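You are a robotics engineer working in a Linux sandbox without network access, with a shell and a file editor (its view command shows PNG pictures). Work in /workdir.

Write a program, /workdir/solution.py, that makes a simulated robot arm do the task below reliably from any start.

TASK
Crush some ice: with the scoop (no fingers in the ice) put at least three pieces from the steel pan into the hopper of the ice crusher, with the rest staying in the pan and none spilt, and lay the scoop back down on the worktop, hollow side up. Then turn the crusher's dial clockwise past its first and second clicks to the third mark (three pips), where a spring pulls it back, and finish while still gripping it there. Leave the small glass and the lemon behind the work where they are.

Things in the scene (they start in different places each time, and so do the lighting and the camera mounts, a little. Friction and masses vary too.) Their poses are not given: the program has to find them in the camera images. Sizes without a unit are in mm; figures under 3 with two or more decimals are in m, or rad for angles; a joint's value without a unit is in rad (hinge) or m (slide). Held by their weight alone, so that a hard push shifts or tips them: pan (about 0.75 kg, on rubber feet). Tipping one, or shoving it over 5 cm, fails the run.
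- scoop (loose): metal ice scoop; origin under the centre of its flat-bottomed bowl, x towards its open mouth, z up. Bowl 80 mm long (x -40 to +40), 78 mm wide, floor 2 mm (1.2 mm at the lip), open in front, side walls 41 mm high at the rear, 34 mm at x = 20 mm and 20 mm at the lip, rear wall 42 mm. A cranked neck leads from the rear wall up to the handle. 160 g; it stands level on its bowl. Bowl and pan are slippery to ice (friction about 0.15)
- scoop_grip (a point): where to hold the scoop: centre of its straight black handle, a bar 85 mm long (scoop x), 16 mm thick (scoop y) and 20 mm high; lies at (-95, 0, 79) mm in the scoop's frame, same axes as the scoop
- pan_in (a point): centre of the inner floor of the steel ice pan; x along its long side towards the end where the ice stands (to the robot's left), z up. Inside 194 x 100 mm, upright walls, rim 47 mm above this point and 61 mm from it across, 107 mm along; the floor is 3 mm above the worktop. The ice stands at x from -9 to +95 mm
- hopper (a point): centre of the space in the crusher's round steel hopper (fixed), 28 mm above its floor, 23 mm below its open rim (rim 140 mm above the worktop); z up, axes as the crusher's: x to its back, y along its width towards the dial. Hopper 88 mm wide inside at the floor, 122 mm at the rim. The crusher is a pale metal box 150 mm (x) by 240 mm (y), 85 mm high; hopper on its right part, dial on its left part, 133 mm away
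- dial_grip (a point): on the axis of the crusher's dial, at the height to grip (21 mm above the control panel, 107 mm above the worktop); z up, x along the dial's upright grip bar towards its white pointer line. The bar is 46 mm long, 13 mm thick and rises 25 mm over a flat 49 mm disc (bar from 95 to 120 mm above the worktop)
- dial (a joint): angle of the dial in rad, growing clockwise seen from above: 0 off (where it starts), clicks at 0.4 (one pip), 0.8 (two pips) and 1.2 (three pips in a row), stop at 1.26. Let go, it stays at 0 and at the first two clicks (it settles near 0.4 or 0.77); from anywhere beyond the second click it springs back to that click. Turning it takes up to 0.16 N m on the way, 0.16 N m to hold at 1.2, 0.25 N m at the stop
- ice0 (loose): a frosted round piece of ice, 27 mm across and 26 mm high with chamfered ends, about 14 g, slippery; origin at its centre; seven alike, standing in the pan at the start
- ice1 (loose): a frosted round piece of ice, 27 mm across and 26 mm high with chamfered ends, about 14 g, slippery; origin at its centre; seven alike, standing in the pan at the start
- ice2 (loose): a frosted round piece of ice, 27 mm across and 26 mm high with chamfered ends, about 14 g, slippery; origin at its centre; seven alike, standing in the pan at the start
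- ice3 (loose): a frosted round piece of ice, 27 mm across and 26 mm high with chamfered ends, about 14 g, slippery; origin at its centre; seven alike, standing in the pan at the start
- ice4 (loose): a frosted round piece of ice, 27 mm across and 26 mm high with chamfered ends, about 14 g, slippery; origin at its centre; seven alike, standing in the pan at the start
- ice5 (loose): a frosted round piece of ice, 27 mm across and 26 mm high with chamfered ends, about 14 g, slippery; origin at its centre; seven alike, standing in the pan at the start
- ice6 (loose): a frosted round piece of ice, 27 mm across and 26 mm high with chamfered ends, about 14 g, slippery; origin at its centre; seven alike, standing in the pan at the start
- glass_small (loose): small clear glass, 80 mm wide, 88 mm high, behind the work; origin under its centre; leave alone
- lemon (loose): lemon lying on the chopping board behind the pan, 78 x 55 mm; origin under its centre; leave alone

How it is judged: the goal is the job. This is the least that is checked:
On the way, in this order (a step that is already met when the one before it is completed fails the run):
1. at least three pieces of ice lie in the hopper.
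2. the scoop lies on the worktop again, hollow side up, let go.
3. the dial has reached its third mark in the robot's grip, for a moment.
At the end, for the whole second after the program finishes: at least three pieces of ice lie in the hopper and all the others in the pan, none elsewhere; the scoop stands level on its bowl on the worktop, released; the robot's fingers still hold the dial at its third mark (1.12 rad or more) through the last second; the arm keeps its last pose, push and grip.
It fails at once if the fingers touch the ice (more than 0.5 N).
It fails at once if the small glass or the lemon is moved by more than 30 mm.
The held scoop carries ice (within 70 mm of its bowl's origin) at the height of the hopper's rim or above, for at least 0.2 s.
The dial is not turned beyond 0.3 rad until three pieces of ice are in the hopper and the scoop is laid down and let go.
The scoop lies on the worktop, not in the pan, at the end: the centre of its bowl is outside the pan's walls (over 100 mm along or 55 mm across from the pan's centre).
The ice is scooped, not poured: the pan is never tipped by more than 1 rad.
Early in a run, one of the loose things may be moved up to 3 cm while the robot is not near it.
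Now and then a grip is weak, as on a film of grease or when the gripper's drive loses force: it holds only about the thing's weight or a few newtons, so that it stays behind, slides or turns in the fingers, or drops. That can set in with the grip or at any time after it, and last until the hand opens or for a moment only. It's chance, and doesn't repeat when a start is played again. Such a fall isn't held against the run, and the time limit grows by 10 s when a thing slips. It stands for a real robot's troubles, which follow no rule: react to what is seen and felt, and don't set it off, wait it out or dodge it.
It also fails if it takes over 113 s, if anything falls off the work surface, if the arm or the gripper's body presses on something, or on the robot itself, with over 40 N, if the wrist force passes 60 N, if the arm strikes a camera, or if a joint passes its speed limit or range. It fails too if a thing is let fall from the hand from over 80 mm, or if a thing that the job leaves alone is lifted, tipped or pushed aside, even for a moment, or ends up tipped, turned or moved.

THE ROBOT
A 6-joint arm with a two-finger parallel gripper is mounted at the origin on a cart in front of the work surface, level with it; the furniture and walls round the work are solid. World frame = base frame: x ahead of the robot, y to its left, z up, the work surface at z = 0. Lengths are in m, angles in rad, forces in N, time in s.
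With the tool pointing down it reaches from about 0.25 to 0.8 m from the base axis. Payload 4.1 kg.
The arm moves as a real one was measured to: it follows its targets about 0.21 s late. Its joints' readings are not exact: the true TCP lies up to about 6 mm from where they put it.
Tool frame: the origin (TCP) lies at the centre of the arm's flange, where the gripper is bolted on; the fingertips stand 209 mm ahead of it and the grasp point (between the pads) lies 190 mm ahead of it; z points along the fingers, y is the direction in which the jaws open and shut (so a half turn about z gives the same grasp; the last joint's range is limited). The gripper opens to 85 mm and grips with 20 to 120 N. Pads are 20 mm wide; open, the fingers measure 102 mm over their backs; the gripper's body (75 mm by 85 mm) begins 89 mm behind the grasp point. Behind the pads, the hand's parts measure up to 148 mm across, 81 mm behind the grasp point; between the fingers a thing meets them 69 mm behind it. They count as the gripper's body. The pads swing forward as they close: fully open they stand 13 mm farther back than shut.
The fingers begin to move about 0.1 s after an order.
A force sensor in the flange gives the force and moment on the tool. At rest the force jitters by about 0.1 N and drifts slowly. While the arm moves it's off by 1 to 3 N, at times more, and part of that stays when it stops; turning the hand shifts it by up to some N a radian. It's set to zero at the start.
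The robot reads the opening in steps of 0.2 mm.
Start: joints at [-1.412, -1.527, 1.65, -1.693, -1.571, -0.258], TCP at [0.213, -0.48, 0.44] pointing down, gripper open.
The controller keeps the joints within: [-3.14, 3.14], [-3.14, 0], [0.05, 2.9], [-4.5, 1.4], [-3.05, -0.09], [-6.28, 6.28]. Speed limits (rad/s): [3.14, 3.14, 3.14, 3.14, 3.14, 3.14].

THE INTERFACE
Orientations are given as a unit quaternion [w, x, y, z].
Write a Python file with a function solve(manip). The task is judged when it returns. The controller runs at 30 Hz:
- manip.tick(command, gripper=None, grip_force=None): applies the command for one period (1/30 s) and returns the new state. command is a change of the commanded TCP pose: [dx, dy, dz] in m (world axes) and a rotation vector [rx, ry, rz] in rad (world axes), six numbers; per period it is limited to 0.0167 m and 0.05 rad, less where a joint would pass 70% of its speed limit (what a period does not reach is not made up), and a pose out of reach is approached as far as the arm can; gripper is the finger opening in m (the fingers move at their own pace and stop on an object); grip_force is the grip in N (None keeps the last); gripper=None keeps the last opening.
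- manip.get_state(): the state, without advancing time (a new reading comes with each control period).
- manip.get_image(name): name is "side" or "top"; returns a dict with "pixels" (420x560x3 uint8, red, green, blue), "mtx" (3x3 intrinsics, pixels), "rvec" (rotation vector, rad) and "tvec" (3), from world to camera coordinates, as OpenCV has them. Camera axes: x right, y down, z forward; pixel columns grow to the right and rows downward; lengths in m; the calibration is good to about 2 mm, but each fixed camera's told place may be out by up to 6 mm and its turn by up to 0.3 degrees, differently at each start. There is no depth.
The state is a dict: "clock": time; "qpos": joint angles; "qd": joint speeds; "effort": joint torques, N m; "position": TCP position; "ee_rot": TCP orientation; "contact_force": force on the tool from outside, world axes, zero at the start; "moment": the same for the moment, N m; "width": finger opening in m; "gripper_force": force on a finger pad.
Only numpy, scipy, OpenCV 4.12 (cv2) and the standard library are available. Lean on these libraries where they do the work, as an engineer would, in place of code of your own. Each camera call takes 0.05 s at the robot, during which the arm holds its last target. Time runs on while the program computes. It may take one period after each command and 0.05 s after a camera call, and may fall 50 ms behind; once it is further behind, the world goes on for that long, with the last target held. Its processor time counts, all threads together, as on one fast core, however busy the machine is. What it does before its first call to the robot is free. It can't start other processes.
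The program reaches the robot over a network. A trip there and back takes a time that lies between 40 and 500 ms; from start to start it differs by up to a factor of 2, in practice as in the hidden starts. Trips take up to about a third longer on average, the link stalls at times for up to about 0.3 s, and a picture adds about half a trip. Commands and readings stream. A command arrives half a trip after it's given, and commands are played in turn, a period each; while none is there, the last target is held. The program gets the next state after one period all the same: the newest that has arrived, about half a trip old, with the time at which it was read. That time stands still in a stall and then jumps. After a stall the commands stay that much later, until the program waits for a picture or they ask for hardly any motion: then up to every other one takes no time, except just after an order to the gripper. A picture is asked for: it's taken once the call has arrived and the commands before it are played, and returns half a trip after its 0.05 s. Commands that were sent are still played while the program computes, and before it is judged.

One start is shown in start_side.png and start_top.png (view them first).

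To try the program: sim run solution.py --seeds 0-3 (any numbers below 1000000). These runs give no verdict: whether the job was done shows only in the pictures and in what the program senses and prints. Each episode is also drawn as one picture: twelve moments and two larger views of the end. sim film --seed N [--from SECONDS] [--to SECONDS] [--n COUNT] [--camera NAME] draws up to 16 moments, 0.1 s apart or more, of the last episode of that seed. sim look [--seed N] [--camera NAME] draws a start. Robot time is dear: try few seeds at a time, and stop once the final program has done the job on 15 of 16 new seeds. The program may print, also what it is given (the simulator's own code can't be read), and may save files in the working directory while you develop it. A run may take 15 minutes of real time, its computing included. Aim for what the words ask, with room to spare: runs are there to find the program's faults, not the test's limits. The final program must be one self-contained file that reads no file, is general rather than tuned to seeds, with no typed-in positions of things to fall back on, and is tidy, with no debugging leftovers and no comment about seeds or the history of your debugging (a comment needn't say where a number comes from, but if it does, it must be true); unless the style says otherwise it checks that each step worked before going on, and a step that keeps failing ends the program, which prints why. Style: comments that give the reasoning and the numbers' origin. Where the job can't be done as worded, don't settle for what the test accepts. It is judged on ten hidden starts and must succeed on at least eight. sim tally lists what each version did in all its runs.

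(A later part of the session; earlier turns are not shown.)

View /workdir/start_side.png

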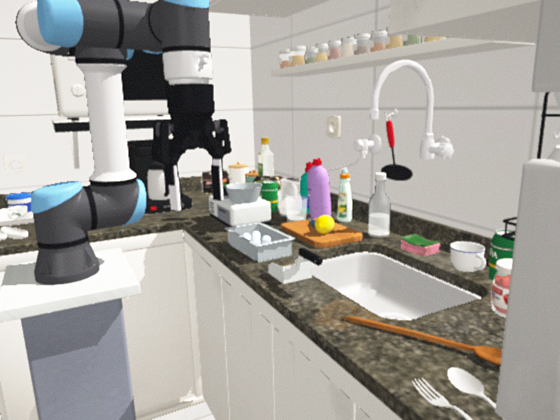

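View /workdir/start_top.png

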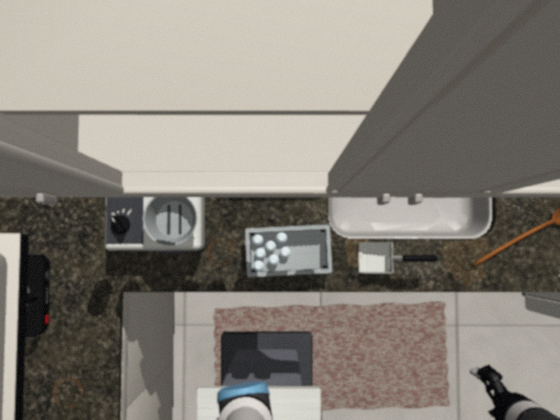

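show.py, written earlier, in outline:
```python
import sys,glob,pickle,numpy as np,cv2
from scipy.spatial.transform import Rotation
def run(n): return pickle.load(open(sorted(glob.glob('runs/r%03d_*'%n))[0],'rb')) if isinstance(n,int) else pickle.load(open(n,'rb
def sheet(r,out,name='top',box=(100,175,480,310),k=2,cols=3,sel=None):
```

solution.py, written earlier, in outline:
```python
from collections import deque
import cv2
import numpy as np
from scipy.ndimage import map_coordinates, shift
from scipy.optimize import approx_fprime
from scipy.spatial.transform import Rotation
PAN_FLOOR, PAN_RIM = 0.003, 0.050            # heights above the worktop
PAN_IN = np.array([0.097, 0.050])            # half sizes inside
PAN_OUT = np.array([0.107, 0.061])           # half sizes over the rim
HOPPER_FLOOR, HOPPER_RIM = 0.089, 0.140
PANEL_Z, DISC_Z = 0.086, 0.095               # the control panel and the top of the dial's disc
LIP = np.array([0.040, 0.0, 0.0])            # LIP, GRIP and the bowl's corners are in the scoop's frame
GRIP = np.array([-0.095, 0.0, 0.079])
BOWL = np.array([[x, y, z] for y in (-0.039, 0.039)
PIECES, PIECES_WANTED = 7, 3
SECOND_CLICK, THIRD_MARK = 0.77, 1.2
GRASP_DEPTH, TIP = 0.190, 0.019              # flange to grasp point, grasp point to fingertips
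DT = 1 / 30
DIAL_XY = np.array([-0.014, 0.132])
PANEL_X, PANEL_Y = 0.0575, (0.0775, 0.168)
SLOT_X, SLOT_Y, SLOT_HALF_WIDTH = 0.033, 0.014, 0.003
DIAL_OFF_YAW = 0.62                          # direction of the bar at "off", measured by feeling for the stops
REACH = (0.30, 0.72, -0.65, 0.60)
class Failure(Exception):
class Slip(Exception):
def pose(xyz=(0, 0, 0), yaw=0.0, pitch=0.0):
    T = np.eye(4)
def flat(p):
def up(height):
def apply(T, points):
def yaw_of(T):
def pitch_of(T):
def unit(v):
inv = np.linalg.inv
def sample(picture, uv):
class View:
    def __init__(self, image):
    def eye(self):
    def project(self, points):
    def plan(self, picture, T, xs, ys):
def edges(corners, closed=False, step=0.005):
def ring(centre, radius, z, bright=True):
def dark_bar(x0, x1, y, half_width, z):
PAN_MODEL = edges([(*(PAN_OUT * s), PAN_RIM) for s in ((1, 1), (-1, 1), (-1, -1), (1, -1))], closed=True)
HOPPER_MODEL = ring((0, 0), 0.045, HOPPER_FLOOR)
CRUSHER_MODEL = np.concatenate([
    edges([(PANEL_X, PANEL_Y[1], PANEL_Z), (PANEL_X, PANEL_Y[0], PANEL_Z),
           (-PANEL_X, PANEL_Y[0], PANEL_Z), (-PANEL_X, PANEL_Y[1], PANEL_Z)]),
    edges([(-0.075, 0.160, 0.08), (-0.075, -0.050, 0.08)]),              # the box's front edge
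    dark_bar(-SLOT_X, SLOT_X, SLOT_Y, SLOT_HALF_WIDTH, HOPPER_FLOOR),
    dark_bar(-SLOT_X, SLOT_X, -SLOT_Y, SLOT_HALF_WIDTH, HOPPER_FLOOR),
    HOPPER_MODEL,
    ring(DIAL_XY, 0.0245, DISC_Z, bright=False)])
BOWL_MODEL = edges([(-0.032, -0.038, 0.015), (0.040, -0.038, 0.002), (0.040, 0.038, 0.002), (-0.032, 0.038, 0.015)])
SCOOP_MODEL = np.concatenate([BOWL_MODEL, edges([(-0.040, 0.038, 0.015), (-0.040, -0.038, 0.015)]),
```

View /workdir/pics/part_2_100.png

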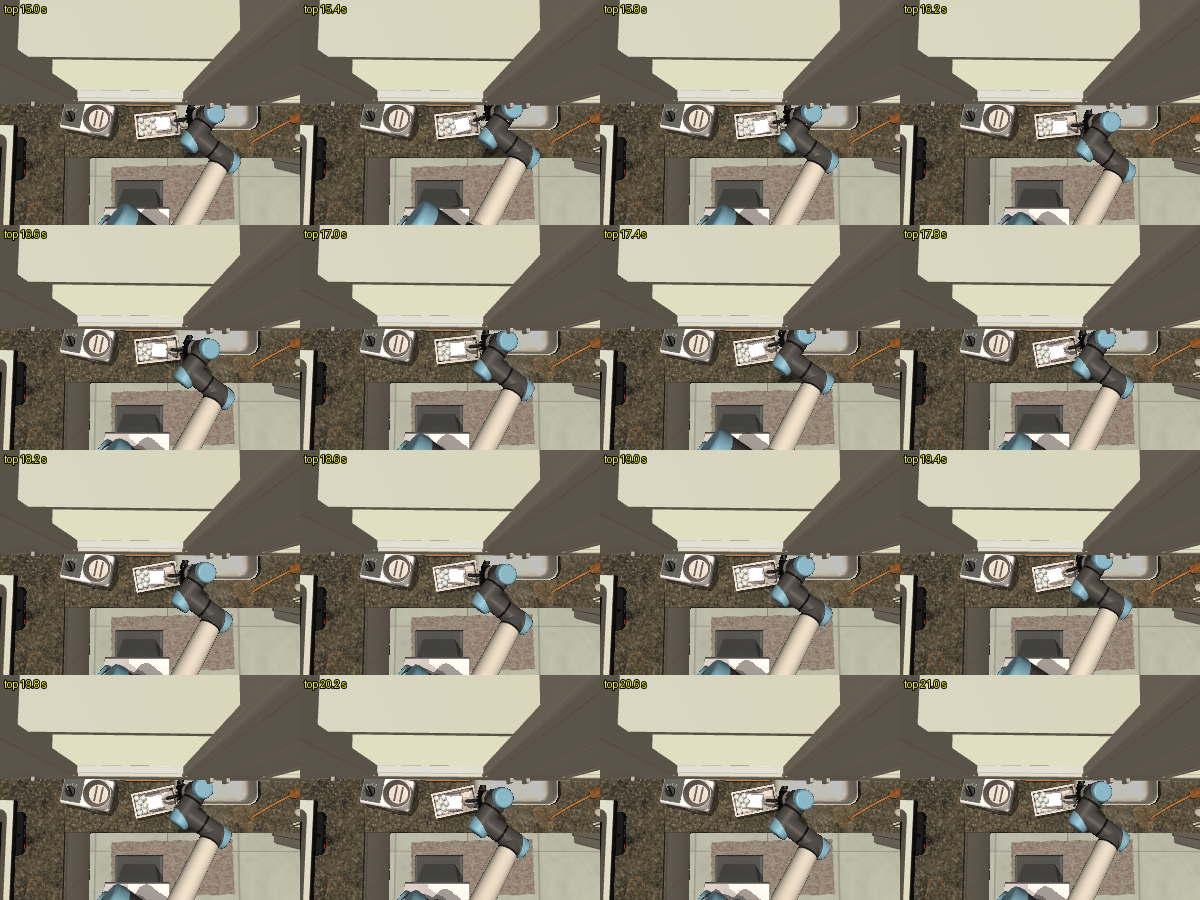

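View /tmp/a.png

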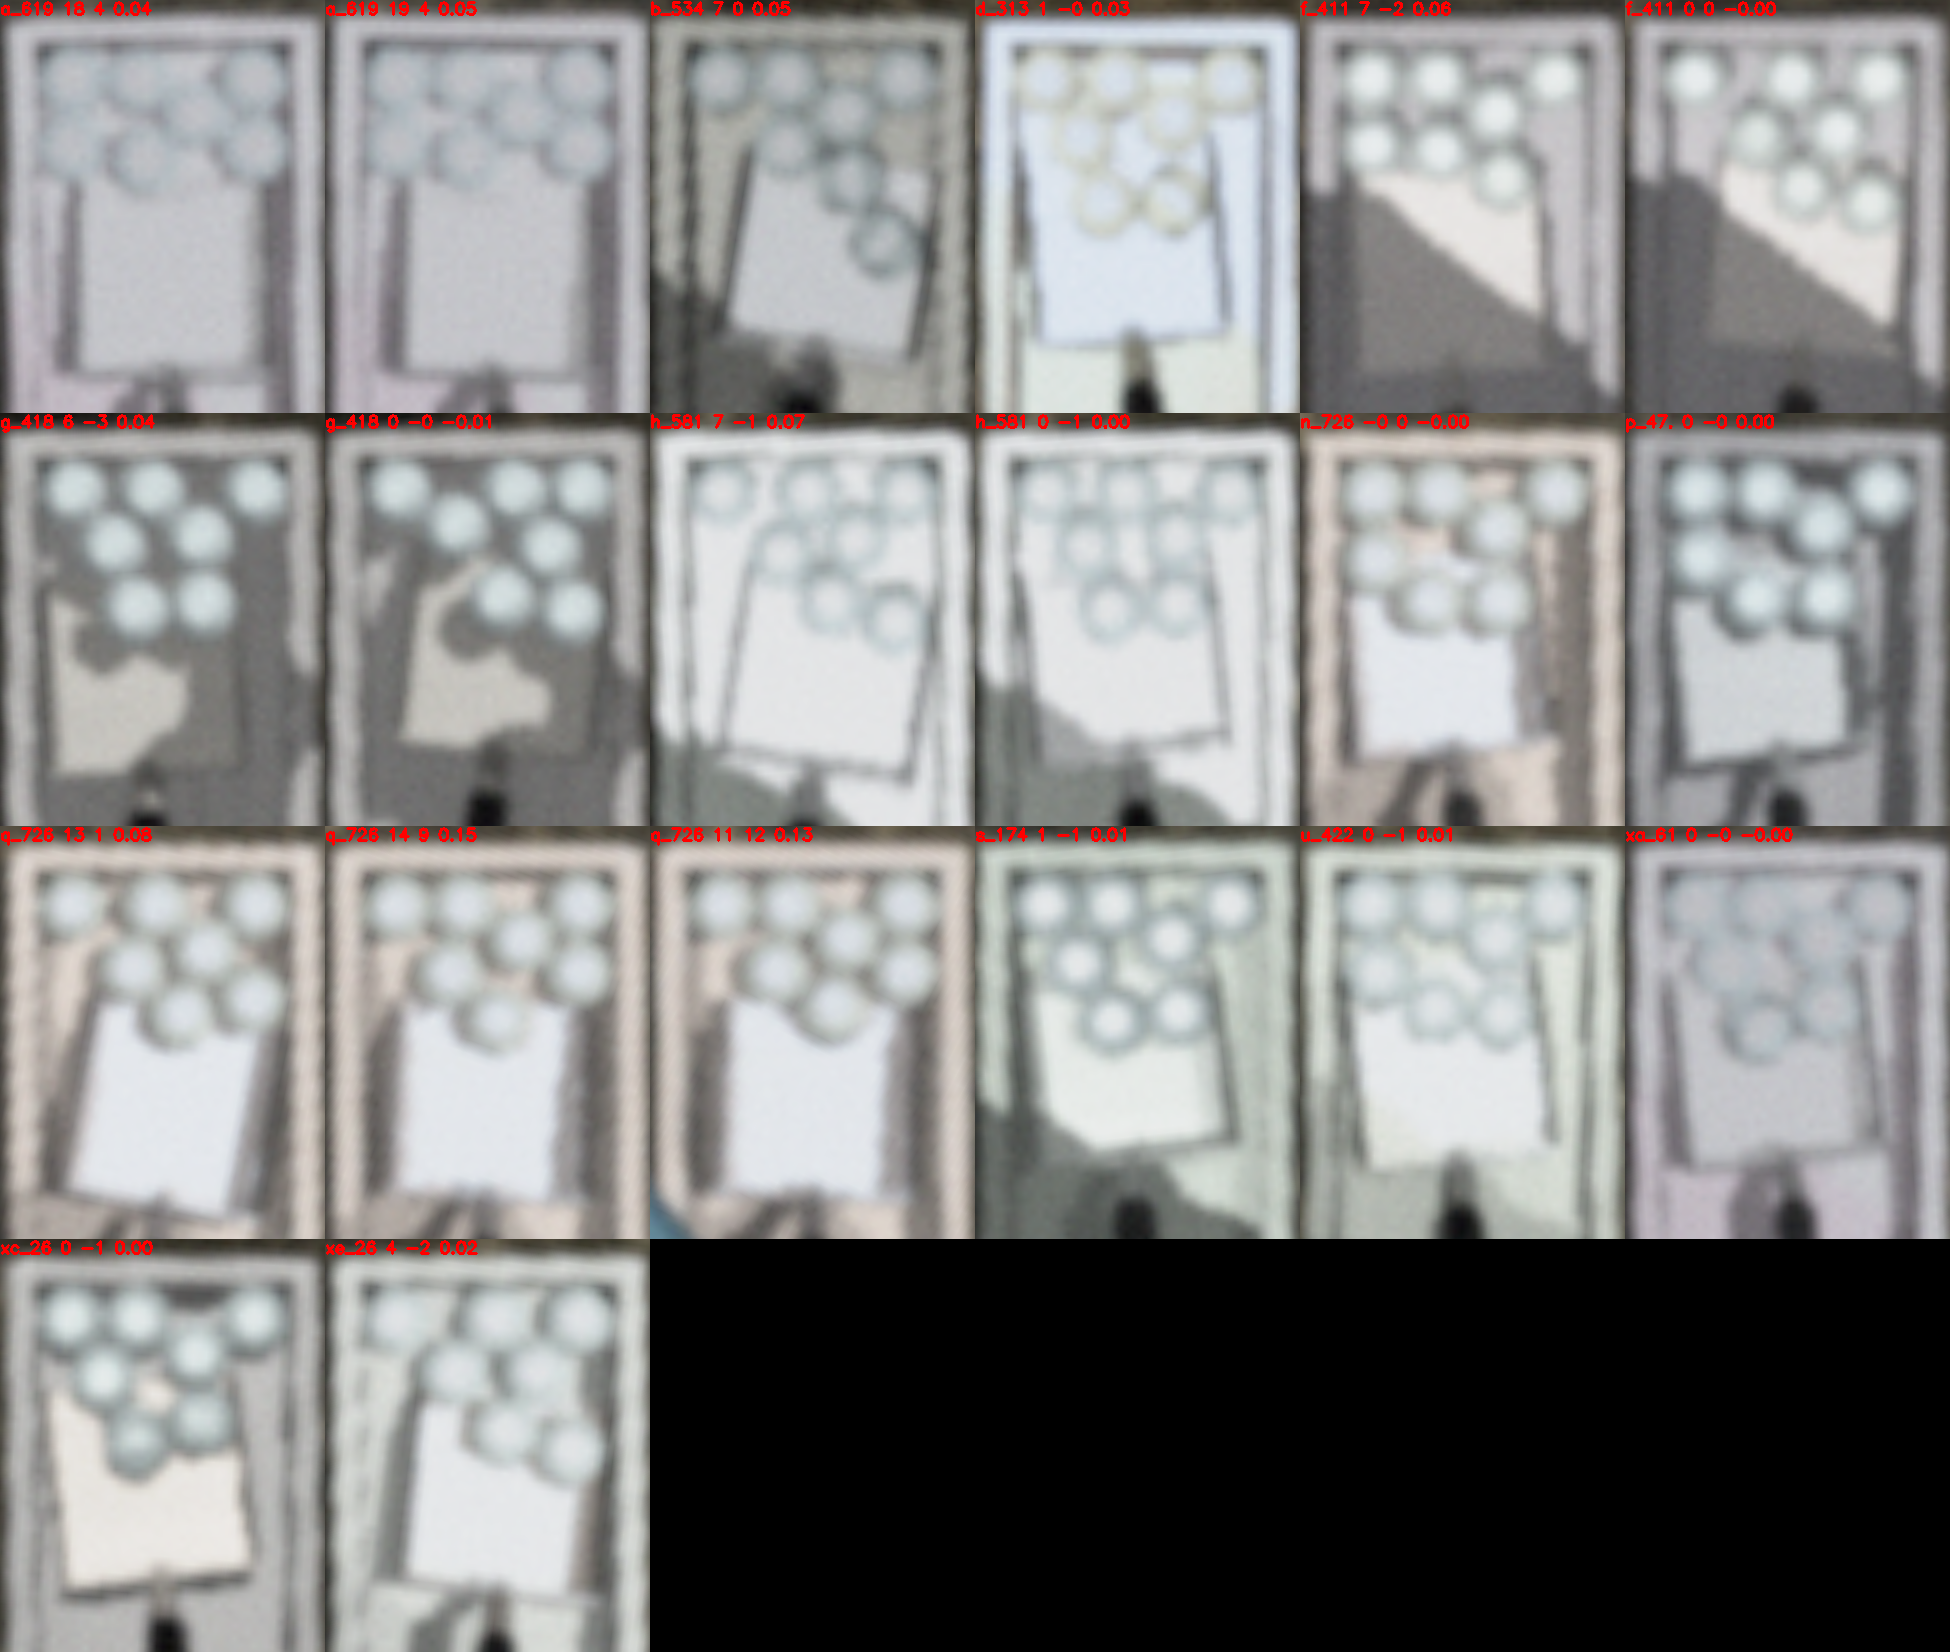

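```bash
cd /workdir && cat > tk.py <<'E'
from show import *; from solution import *; import sys
def table(f,step=3,t1=99):
    r=run(f);L=r['log'];k0=[k for k,t in r['marks'] if t=='fill_scoop'][0]
    im=[i for i in r['ims'] if i['k']<k0 and i['name']=='top'][-1];v=View(im);pan=find_pan(v)
    def H(s):
        T=np.eye(4);T[:3,:3]=Rotation.from_quat(s['ee_rot'],scalar_first=True).as_matrix();T[:3,3]=s['position'];return T
    told=H(im['state'])@up(.19)@SCOOP_IN_HAND;ac=neck_offset(v,told);P=pose(-told[:3,1]*ac)@pan
    M=lambda s:s['moment']-np.cross(H(s)[:3,2],(0,0,-1.72))
    M0=np.mean([M(s) for s in L[k0+25:k0+33]],0);F0=np.mean([s['contact_force'] for s in L[k0+25:k0+33]],0)
    ks=[k for k,t in r['marks'] if t=='follow_pan']
    for k in range(k0+60,ks[-1],step):
        s=L[k]
        if s['clock']>t1:break
        T=inv(P)@H(s)@up(.19)@SCOOP_IN_HAND@pose(LIP);m=P[:3,:3].T@(M(s)-M0);F=P[:3,:3].T@(s['contact_force']-F0)
        fy=m[0]/.26;print('%.2f x %.0f y %5.1f z %.1f yaw %5.2f heel %5.1f| F %5.1f %5.1f %5.1f  fx %4.1f fy %5.1f lever %s'%(s['clock'],*(T[:3,3]*1e3),yaw_of(T),T[1,3]*1e3-80*np.sin(yaw_of(T)),*F,-m[1]/.27,fy,'%.0f'%(m[2]/fy*1e3) if abs(fy)>1 else ''),'<<' if any(0<=q-k<step for q in ks) else '')
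table(sys.argv[1],3,float(sys.argv[2]))
E
python3 tk.py runs/q_7265.pkl 25; echo; python3 tk.py runs/n_7265.pkl 25
```

```text
14.28 x 8 y  -5.0 z 4.1 yaw  0.00 heel  -5.0| F  -0.7  -0.3   1.0  fx  0.7 fy   0.1 lever  
14.36 x 8 y  -5.0 z 3.9 yaw -0.00 heel  -5.0| F  -0.6   0.2   1.6  fx  0.9 fy   0.2 lever  
14.47 x 8 y  -5.1 z 3.6 yaw -0.00 heel  -5.1| F  -0.9  -0.0   2.1  fx  1.2 fy   0.2 lever  
14.57 x 8 y  -5.1 z 3.3 yaw -0.00 heel  -5.1| F  -0.9  -0.2   2.6  fx  1.4 fy   0.2 lever  
14.68 x 8 y  -5.2 z 3.0 yaw -0.00 heel  -5.2| F  -0.8   0.5   3.4  fx  1.8 fy   0.6 lever  
14.75 x 8 y  -5.7 z 3.1 yaw -0.00 heel  -5.7| F   0.0   0.4   2.5  fx  2.0 fy   0.9 lever  
14.88 x 9 y  -7.9 z 3.7 yaw -0.00 heel  -7.9| F   0.2   0.8   1.5  fx  1.3 fy   0.5 lever  
14.97 x 9 y  -9.1 z 4.2 yaw  0.00 heel  -9.3| F   0.0   0.5   0.8  fx  0.6 fy   0.3 lever  
15.08 x 11 y  -8.0 z 4.5 yaw  0.03 heel -10.4| F  -1.1   1.2   0.2  fx  0.4 fy  -0.1 lever  
15.18 x 12 y  -5.2 z 4.6 yaw  0.07 heel -10.9| F  -0.9  -0.2  -0.2  fx  0.3 fy  -0.2 lever  
15.27 x 13 y  -2.6 z 4.7 yaw  0.11 heel -11.2| F  -1.2  -0.8  -0.2  fx  0.4 fy  -0.2 lever  
15.32 x 13 y  -1.0 z 4.7 yaw  0.13 heel -11.4| F  -0.5  -0.9  -0.0  fx  0.4 fy  -0.3 lever  
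15.47 x 14 y   3.0 z 4.7 yaw  0.17 heel -10.5| F  -0.2  -1.2  -0.2  fx  0.4 fy  -0.5 lever  
15.57 x 14 y   6.6 z 4.6 yaw  0.18 heel  -7.5| F  -1.1  -1.4   0.5  fx  0.2 fy  -0.4 lever  
15.62 x 15 y   8.0 z 4.7 yaw  0.17 heel  -5.9| F  -1.1  -3.3   0.2  fx  0.1 fy  -2.2 lever 115 
15.78 x 17 y   9.7 z 4.9 yaw  0.14 heel  -1.5| F  -1.8  -5.6   0.2  fx -0.4 fy  -6.0 lever 124 
15.85 x 19 y  10.0 z 4.9 yaw  0.11 heel   1.1| F  -1.0  -4.6   1.4  fx -0.5 fy  -6.0 lever 126 
15.98 x 23 y  10.1 z 4.9 yaw  0.05 heel   6.4| F  -1.6  -3.4  -0.6  fx -0.4 fy  -4.0 lever 133 
16.07 x 26 y   8.7 z 4.8 yaw -0.00 heel   9.0| F  -0.9  -1.6  -0.7  fx -0.2 fy  -1.8 lever 81 
16.18 x 27 y   5.4 z 4.8 yaw -0.06 heel  10.1| F  -0.2  -2.9  -0.7  fx -0.3 fy  -2.7 lever 83 
16.27 x 28 y   2.5 z 4.8 yaw -0.10 heel  10.8| F   0.1  -1.3  -0.5  fx -0.2 fy  -1.5 lever 89 
16.38 x 29 y  -0.5 z 4.7 yaw -0.15 heel  11.3| F   0.1  -0.0  -0.2  fx  0.1 fy   0.1 lever  
16.48 x 29 y  -3.2 z 4.7 yaw -0.17 heel  10.3| F  -0.2  -0.0   0.2  fx  0.0 fy   0.3 lever  
16.57 x 29 y  -6.5 z 4.7 yaw -0.18 heel   7.6| F   0.1   0.1  -0.6  fx -0.0 fy   0.3 lever  
16.67 x 30 y  -9.0 z 4.7 yaw -0.17 heel   4.5| F  -0.5   0.2   0.2  fx -0.1 fy   0.2 lever  
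16.78 x 32 y -10.4 z 4.7 yaw -0.14 heel   0.7| F  -0.2   0.6  -0.9  fx -0.1 fy   0.2 lever  
16.88 x 34 y -10.8 z 4.7 yaw -0.10 heel  -3.0| F  -0.2   0.9  -0.1  fx -0.1 fy   0.2 lever  
16.98 x 36 y -10.6 z 4.7 yaw -0.05 heel  -6.9| F  -0.1  -0.1  -0.0  fx  0.0 fy  -0.2 lever  
17.07 x 38 y  -8.8 z 4.7 yaw  0.00 heel  -9.2| F   0.2   0.4   0.6  fx  0.1 fy  -0.1 lever  
17.18 x 39 y  -5.8 z 4.8 yaw  0.06 heel -10.8| F  -2.9  -3.5   0.8  fx -2.1 fy  -4.4 lever 162 
17.28 x 39 y  -2.9 z 4.9 yaw  0.11 heel -11.7| F  -2.3  -4.4   0.3  fx -1.8 fy  -4.2 lever 158 
17.38 x 39 y  -0.2 z 4.8 yaw  0.15 heel -11.8| F  -3.0  -2.6   1.3  fx -2.1 fy  -3.1 lever 197 
17.48 x 38 y   2.9 z 4.9 yaw  0.17 heel -10.7| F  -3.0  -4.8   1.6  fx -2.1 fy  -5.2 lever 148 
17.57 x 38 y   5.9 z 4.9 yaw  0.18 heel  -8.1| F  -2.6  -4.6   1.6  fx -2.0 fy  -4.8 lever 147 
17.67 x 39 y   8.4 z 4.9 yaw  0.17 heel  -5.0| F  -3.2  -5.3   2.7  fx -2.3 fy  -4.5 lever 151 
17.73 x 39 y   9.4 z 4.9 yaw  0.15 heel  -2.9| F  -3.0  -4.8   3.0  fx -2.6 fy  -4.6 lever 149 
17.86 x 41 y  10.1 z 4.9 yaw  0.11 heel   1.5| F  -3.1  -4.2   1.6  fx -2.5 fy  -4.1 lever 153 
17.98 x 43 y  10.2 z 4.9 yaw  0.05 heel   6.5| F  -1.2  -1.4   1.5  fx -1.5 fy  -2.2 lever 157 
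18.05 x 44 y   9.3 z 4.8 yaw  0.01 heel   8.6| F   0.7  -0.3   1.0  fx -0.5 fy  -0.1 lever  
18.18 x 44 y   5.7 z 4.7 yaw -0.06 heel  10.4| F  -2.9  -0.6   0.9  fx -3.2 fy   0.3 lever  
18.24 x 44 y   3.5 z 4.7 yaw -0.09 heel  10.9| F  -1.3  -0.4  -0.0  fx -0.4 fy   0.3 lever  
18.35 x 43 y   0.4 z 4.7 yaw -0.14 heel  11.4| F  -1.1  -0.2   0.0  fx -0.2 fy   0.3 lever  
18.48 x 42 y  -2.8 z 4.6 yaw -0.17 heel  10.7| F   0.2   4.6  -0.4  fx  0.5 fy   5.7 lever 133 
18.54 x 42 y  -4.7 z 4.5 yaw -0.18 heel   9.3| F   0.2   5.4   0.5  fx  1.0 fy   6.5 lever 135 
18.64 x 41 y  -7.8 z 4.5 yaw -0.17 heel   5.9| F  -0.5   5.1   1.0  fx -0.4 fy   6.2 lever 124 
18.78 x 42 y  -9.8 z 4.5 yaw -0.14 heel   1.2| F  -1.1   5.7   0.8  fx -0.6 fy   6.1 lever 126 
18.88 x 44 y -10.1 z 4.5 yaw -0.10 heel  -2.1| F  -0.9   4.7   0.7  fx -0.9 fy   6.0 lever 129 
18.98 x 46 y -10.0 z 4.5 yaw -0.05 heel  -6.3| F  -0.5   3.8   1.0  fx -0.7 fy   4.6 lever 135 
19.07 x 48 y  -8.6 z 4.6 yaw  0.00 heel  -9.0| F  -0.5   0.5  -0.4  fx -0.1 fy   0.1 lever  
19.18 x 49 y  -5.5 z 4.7 yaw  0.06 heel -10.5| F   0.3  -0.9  -0.8  fx  0.2 fy  -0.1 lever  
19.28 x 49 y  -2.8 z 4.8 yaw  0.11 heel -11.6| F  -3.3  -4.9   1.5  fx -2.2 fy  -6.0 lever 153 
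19.38 x 49 y  -0.4 z 4.9 yaw  0.15 heel -11.9| F  -1.8  -4.3   0.5  fx -1.6 fy  -4.3 lever 155 
19.45 x 48 y   1.8 z 4.9 yaw  0.16 heel -11.3| F  -2.4  -4.4   1.5  fx -1.9 fy  -4.8 lever 150 
19.57 x 48 y   5.7 z 4.8 yaw  0.18 heel  -8.4| F  -3.2  -4.8   1.5  fx -2.2 fy  -4.5 lever 150 
19.67 x 48 y   8.4 z 4.9 yaw  0.17 heel  -5.0| F  -1.7  -4.0   1.2  fx -2.7 fy  -4.3 lever 152 
19.77 x 49 y   9.7 z 4.9 yaw  0.14 heel  -1.7| F  -3.2  -4.7   1.8  fx -3.0 fy  -4.1 lever 153 
19.88 x 51 y  10.2 z 4.9 yaw  0.10 heel   2.2| F  -3.9  -3.4   2.5  fx -2.7 fy  -3.7 lever 154 
19.98 x 53 y  10.2 z 4.9 yaw  0.05 heel   6.5| F  -2.2  -2.4   3.1  fx -2.3 fy  -2.1 lever 158 
20.07 x 54 y   9.0 z 4.8 yaw  0.00 heel   9.0| F   0.6  -1.0   0.0  fx -0.2 fy   0.1 lever  
20.18 x 55 y   5.8 z 4.7 yaw -0.06 heel  10.5| F  -0.6   1.0  -0.0  fx -0.7 fy   0.6 lever  
20.28 x 54 y   2.3 z 4.7 yaw -0.11 heel  11.1| F   0.6  -0.4  -0.5  fx -0.2 fy   0.3 lever  
20.38 x 53 y  -0.2 z 4.6 yaw -0.15 heel  11.6| F  -0.5   2.5  -0.3  fx  0.1 fy   3.9 lever 129 
20.48 x 52 y  -2.5 z 4.4 yaw -0.17 heel  11.0| F   0.5   5.0   0.2  fx  0.9 fy   6.6 lever 133 
21.08 x 58 y -10.5 z 4.5 yaw -0.02 heel  -8.7| F  -1.7   3.2   0.9  fx -0.7 fy   5.2 lever 136 <<
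21.19 x 58 y -10.5 z 4.5 yaw -0.01 heel  -9.8| F  -1.8   3.8   0.7  fx -0.6 fy   5.1 lever 136 
21.29 x 58 y -10.4 z 4.5 yaw -0.00 heel -10.2| F  -1.4   3.8   0.6  fx -0.7 fy   5.0 lever 135 
21.39 x 58 y -10.5 z 4.5 yaw -0.00 heel -10.4| F  -0.8   3.4   0.3  fx -0.7 fy   4.9 lever 136 
21.49 x 59 y -10.2 z 4.5 yaw  0.00 heel -10.5| F  -0.6   3.2   0.5  fx -0.5 fy   4.3 lever 131 
21.58 x 59 y  -9.5 z 4.6 yaw  0.02 heel -11.1| F  -0.2   1.9   0.4  fx -0.3 fy   2.2 lever 134 
21.65 x 59 y  -8.8 z 4.7 yaw  0.04 heel -11.7| F  -0.5  -0.0  -0.4  fx  0.0 fy   0.1 lever  
21.78 x 59 y  -6.8 z 4.7 yaw  0.07 heel -12.5| F   0.1  -1.3   0.4  fx -0.3 fy  -1.3 lever 171 
21.88 x 59 y  -4.5 z 4.9 yaw  0.11 heel -13.4| F  -2.3  -4.6   0.9  fx -1.7 fy  -6.3 lever 154 
21.99 x 60 y  -0.5 z 4.9 yaw  0.16 heel -13.4| F  -2.6  -2.9   1.8  fx -1.5 fy  -2.7 lever 213 
22.07 x 59 y   2.2 z 4.8 yaw  0.20 heel -13.5| F  -2.4  -2.5   1.3  fx -1.5 fy  -2.5 lever 228 
22.18 x 59 y   5.0 z 4.8 yaw  0.23 heel -13.6| F  -2.2  -2.9   1.0  fx -1.5 fy  -3.6 lever 177 
22.29 x 58 y   8.0 z 4.9 yaw  0.26 heel -12.3| F  -2.3  -5.2   1.2  fx -1.2 fy  -5.4 lever 142 
22.39 x 57 y  11.2 z 4.9 yaw  0.26 heel  -9.4| F  -2.1  -5.2   2.1  fx -1.3 fy  -5.1 lever 142 
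22.48 x 57 y  13.3 z 4.9 yaw  0.25 heel  -6.5| F  -2.2  -5.1   1.1  fx -1.7 fy  -5.0 lever 140 
22.58 x 58 y  14.4 z 4.9 yaw  0.22 heel  -3.3| F  -2.4  -5.3   2.0  fx -2.0 fy  -5.0 lever 142 
22.68 x 59 y  14.9 z 4.9 yaw  0.19 heel   0.1| F  -3.1  -3.8   2.0  fx -1.8 fy  -4.5 lever 142 
22.79 x 62 y  15.1 z 4.9 yaw  0.13 heel   4.8| F  -1.0  -2.7   0.2  fx -1.2 fy  -2.7 lever 155 
22.88 x 63 y  13.8 z 4.8 yaw  0.08 heel   7.5| F  -0.1  -0.7  -0.3  fx  0.0 fy   0.2 lever  
22.94 x 64 y  12.2 z 4.7 yaw  0.05 heel   8.5| F   0.2   0.2  -0.2  fx  0.0 fy   0.0 lever  
23.08 x 64 y   7.6 z 4.7 yaw -0.02 heel   9.6| F  -0.5  -0.3   0.0  fx -0.2 fy   0.2 lever  
23.19 x 64 y   5.1 z 4.5 yaw -0.07 heel  10.3| F  -0.3   4.9  -0.5  fx  0.0 fy   6.7 lever 136 
23.26 x 63 y   3.2 z 4.5 yaw -0.08 heel   9.8| F  -0.2   3.5   0.1  fx  0.2 fy   5.8 lever 135 
23.33 x 63 y   0.7 z 4.5 yaw -0.09 heel   8.1| F  -0.2   3.7  -0.1  fx  0.2 fy   5.9 lever 133 
23.49 x 63 y  -3.7 z 4.5 yaw -0.08 heel   2.9| F  -2.2   5.1   1.1  fx -1.2 fy   5.6 lever 127 
23.59 x 65 y  -4.7 z 4.5 yaw -0.06 heel  -0.2| F  -2.4   4.1   1.3  fx -1.3 fy   5.8 lever 129 
23.68 x 67 y  -4.9 z 4.5 yaw -0.02 heel  -3.5| F  -3.3   3.5   0.4  fx -1.5 fy   5.7 lever 132 
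23.77 x 69 y  -4.8 z 4.6 yaw  0.03 heel  -7.0| F  -1.7   1.9   1.7  fx -1.4 fy   4.9 lever 139 
23.89 x 71 y  -2.9 z 4.6 yaw  0.09 heel -10.1| F  -0.3  -0.7   0.5  fx  0.0 fy  -0.3 lever  
23.99 x 71 y  -0.2 z 4.8 yaw  0.14 heel -11.7| F  -1.9  -4.5   1.0  fx -2.0 fy  -4.8 lever 158 
24.09 x 71 y   2.8 z 4.9 yaw  0.19 heel -12.6| F  -1.7  -4.8   1.1  fx -1.1 fy  -4.3 lever 151 
24.15 x 71 y   4.4 z 4.9 yaw  0.22 heel -12.8| F  -2.6  -5.1   0.9  fx -1.2 fy  -4.8 lever 149 
24.29 x 69 y   8.3 z 4.9 yaw  0.25 heel -11.7| F  -2.3  -4.1   1.8  fx -1.5 fy  -5.0 lever 143 
24.38 x 68 y  11.1 z 4.8 yaw  0.26 heel  -9.4| F  -2.3  -4.7   1.3  fx -1.6 fy  -4.8 lever 141 <<
24.94 x 74 y  16.7 z 4.8 yaw  0.10 heel   9.1| F  -2.0  -2.5   0.6  fx -2.1 fy  -1.2 lever 192 

14.28 x 7 y  -6.5 z 4.3 yaw  0.00 heel  -6.5| F  -0.6  -0.3   0.8  fx  0.6 fy   0.1 lever  
14.36 x 7 y  -6.5 z 4.0 yaw -0.00 heel  -6.5| F  -0.5   0.2   1.4  fx  0.9 fy   0.2 lever  
14.47 x 7 y  -6.5 z 3.7 yaw -0.00 heel  -6.5| F  -0.9   0.0   1.9  fx  1.1 fy   0.2 lever  
14.57 x 7 y  -6.6 z 3.4 yaw -0.00 heel  -6.6| F  -0.9  -0.1   2.5  fx  1.4 fy   0.2 lever  
14.68 x 8 y  -6.7 z 3.1 yaw -0.00 heel  -6.7| F  -0.8   0.4   3.2  fx  1.7 fy   0.5 lever  
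14.75 x 8 y  -7.0 z 3.2 yaw -0.00 heel  -7.0| F  -0.2   0.3   2.5  fx  1.8 fy   0.8 lever  
14.88 x 8 y  -8.4 z 3.8 yaw -0.00 heel  -8.4| F   0.1   0.8   1.5  fx  1.2 fy   0.5 lever  
14.97 x 9 y  -9.2 z 4.2 yaw  0.00 heel  -9.3| F  -0.1   0.5   0.7  fx  0.5 fy   0.2 lever  
15.08 x 10 y  -7.7 z 4.6 yaw  0.03 heel -10.1| F  -1.1   1.2   0.1  fx  0.3 fy  -0.1 lever  
15.18 x 12 y  -4.7 z 4.7 yaw  0.07 heel -10.5| F  -0.9  -0.2  -0.2  fx  0.3 fy  -0.2 lever  
15.27 x 12 y  -2.1 z 4.7 yaw  0.11 heel -10.7| F  -1.1  -0.7  -0.2  fx  0.3 fy  -0.2 lever  
15.32 x 13 y  -0.5 z 4.7 yaw  0.13 heel -10.9| F  -0.4  -0.9  -0.0  fx  0.3 fy  -0.3 lever  
15.47 x 13 y   3.5 z 4.7 yaw  0.17 heel -10.0| F  -0.2  -1.2  -0.2  fx  0.3 fy  -0.5 lever  
15.57 x 14 y   7.1 z 4.7 yaw  0.18 heel  -7.0| F  -1.1  -1.3   0.4  fx  0.2 fy  -0.4 lever  
15.62 x 14 y   8.4 z 4.7 yaw  0.17 heel  -5.5| F  -1.2  -3.8   0.2  fx  0.0 fy  -2.9 lever 117 
15.78 x 17 y  10.1 z 5.0 yaw  0.14 heel  -1.1| F  -1.8  -6.1   0.2  fx -0.5 fy  -6.6 lever 125 
15.85 x 19 y  10.4 z 5.0 yaw  0.11 heel   1.5| F  -1.1  -5.1   1.5  fx -0.5 fy  -6.7 lever 127 
15.98 x 23 y  10.5 z 5.0 yaw  0.05 heel   6.8| F  -1.6  -3.8  -0.5  fx -0.5 fy  -4.6 lever 134 
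16.07 x 25 y   9.1 z 4.9 yaw -0.00 heel   9.4| F  -1.3  -2.9  -0.5  fx -0.5 fy  -3.4 lever 85 
16.18 x 27 y   5.8 z 4.9 yaw -0.06 heel  10.5| F  -0.3  -3.9  -0.7  fx -0.5 fy  -4.1 lever 85 
16.27 x 28 y   2.9 z 4.9 yaw -0.10 heel  11.2| F  -0.1  -2.2  -0.4  fx -0.4 fy  -2.8 lever 88 
16.38 x 29 y  -0.2 z 4.8 yaw -0.15 heel  11.7| F   0.0  -0.7  -0.2  fx -0.0 fy  -0.9 lever  
16.48 x 29 y  -2.7 z 4.8 yaw -0.17 heel  10.8| F  -0.2   0.1   0.2  fx  0.1 fy   0.3 lever  
16.57 x 29 y  -6.0 z 4.8 yaw -0.18 heel   8.1| F   0.1   0.2  -0.6  fx -0.0 fy   0.3 lever  
16.67 x 29 y  -8.5 z 4.7 yaw -0.17 heel   5.0| F  -0.4   0.3   0.1  fx -0.1 fy   0.2 lever  
16.78 x 31 y  -9.9 z 4.7 yaw -0.14 heel   1.2| F  -0.2   0.7  -1.0  fx -0.1 fy   0.2 lever  
16.88 x 33 y -10.3 z 4.7 yaw -0.10 heel  -2.5| F  -0.2   1.0  -0.2  fx -0.1 fy   0.2 lever  
16.98 x 36 y -10.1 z 4.7 yaw -0.05 heel  -6.4| F  -0.0  -0.1  -0.1  fx -0.0 fy  -0.2 lever  
17.07 x 37 y  -8.3 z 4.7 yaw  0.00 heel  -8.6| F   0.2   0.5   0.6  fx  0.0 fy  -0.2 lever  
17.18 x 38 y  -5.1 z 4.8 yaw  0.06 heel -10.1| F  -1.1  -0.9  -0.2  fx -0.4 fy  -1.1 lever 131 
17.28 x 39 y  -1.7 z 4.7 yaw  0.11 heel -10.6| F  -0.2  -1.5  -0.8  fx  0.2 fy  -0.2 lever  
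17.38 x 39 y   0.8 z 4.7 yaw  0.15 heel -10.9| F  -0.4  -0.5  -0.0  fx  0.4 fy  -0.5 lever  
17.48 x 38 y   4.0 z 4.7 yaw  0.17 heel  -9.7| F  -0.5  -1.4   0.2  fx  0.3 fy  -0.7 lever  
17.57 x 38 y   7.1 z 4.7 yaw  0.18 heel  -7.0| F  -0.1  -1.2   0.2  fx  0.3 fy  -0.4 lever  
17.67 x 39 y   9.2 z 4.8 yaw  0.17 heel  -4.3| F  -1.2  -4.9   1.6  fx -0.2 fy  -4.3 lever 126 
17.73 x 39 y   9.9 z 4.9 yaw  0.15 heel  -2.4| F  -0.9  -5.6   2.0  fx -0.4 fy  -5.9 lever 125 
17.86 x 42 y  10.5 z 5.0 yaw  0.11 heel   1.8| F  -1.3  -5.7   0.8  fx -0.6 fy  -6.3 lever 128 
17.98 x 44 y  10.5 z 5.0 yaw  0.05 heel   6.8| F  -0.3  -2.9   1.0  fx -0.5 fy  -4.3 lever 131 
18.05 x 46 y   9.7 z 4.9 yaw  0.01 heel   8.9| F   1.0  -1.0   0.8  fx -0.2 fy  -1.1 lever 149 
18.18 x 47 y   5.9 z 4.9 yaw -0.06 heel  10.6| F  -0.3  -3.1  -0.7  fx -0.9 fy  -3.1 lever 86 
18.24 x 47 y   3.7 z 4.9 yaw -0.09 heel  11.1| F  -1.3  -2.3  -0.3  fx -0.4 fy  -2.3 lever 80 
18.35 x 47 y   0.8 z 4.8 yaw -0.14 heel  11.7| F  -1.1  -1.0  -0.2  fx -0.2 fy  -0.8 lever  
18.48 x 47 y  -2.7 z 4.7 yaw -0.17 heel  10.8| F  -0.1   0.7  -1.1  fx -0.1 fy   0.5 lever  
18.54 x 47 y  -4.9 z 4.7 yaw -0.18 heel   9.2| F  -0.4   1.0  -0.3  fx -0.2 fy   0.5 lever  
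18.64 x 47 y  -7.9 z 4.7 yaw -0.17 heel   5.8| F   0.3   0.6  -0.4  fx -0.2 fy   0.3 lever  
18.78 x 48 y  -9.8 z 4.7 yaw -0.14 heel   1.2| F  -0.2   1.3  -0.6  fx -0.3 fy   0.3 lever  
18.88 x 50 y -10.2 z 4.7 yaw -0.10 heel  -2.1| F   0.2   0.3  -0.7  fx -0.3 fy   0.2 lever  
18.98 x 52 y -10.1 z 4.7 yaw -0.05 heel  -6.4| F   0.4   0.3  -0.1  fx -0.1 fy  -0.2 lever  
19.07 x 54 y  -8.3 z 4.7 yaw  0.00 heel  -8.6| F  -0.3   0.3  -0.6  fx  0.0 fy  -0.2 lever  
19.18 x 55 y  -4.9 z 4.8 yaw  0.06 heel -10.0| F   0.3  -0.9  -1.0  fx  0.1 fy  -0.2 lever  
19.28 x 55 y  -1.7 z 4.7 yaw  0.11 heel -10.6| F  -0.7  -0.6  -0.1  fx  0.1 fy  -0.3 lever  
19.38 x 55 y   0.8 z 4.7 yaw  0.15 heel -10.8| F   0.1  -1.4  -0.6  fx  0.3 fy  -0.5 lever  
19.45 x 55 y   2.9 z 4.7 yaw  0.17 heel -10.2| F  -0.1  -1.0   0.0  fx  0.2 fy  -0.4 lever
```

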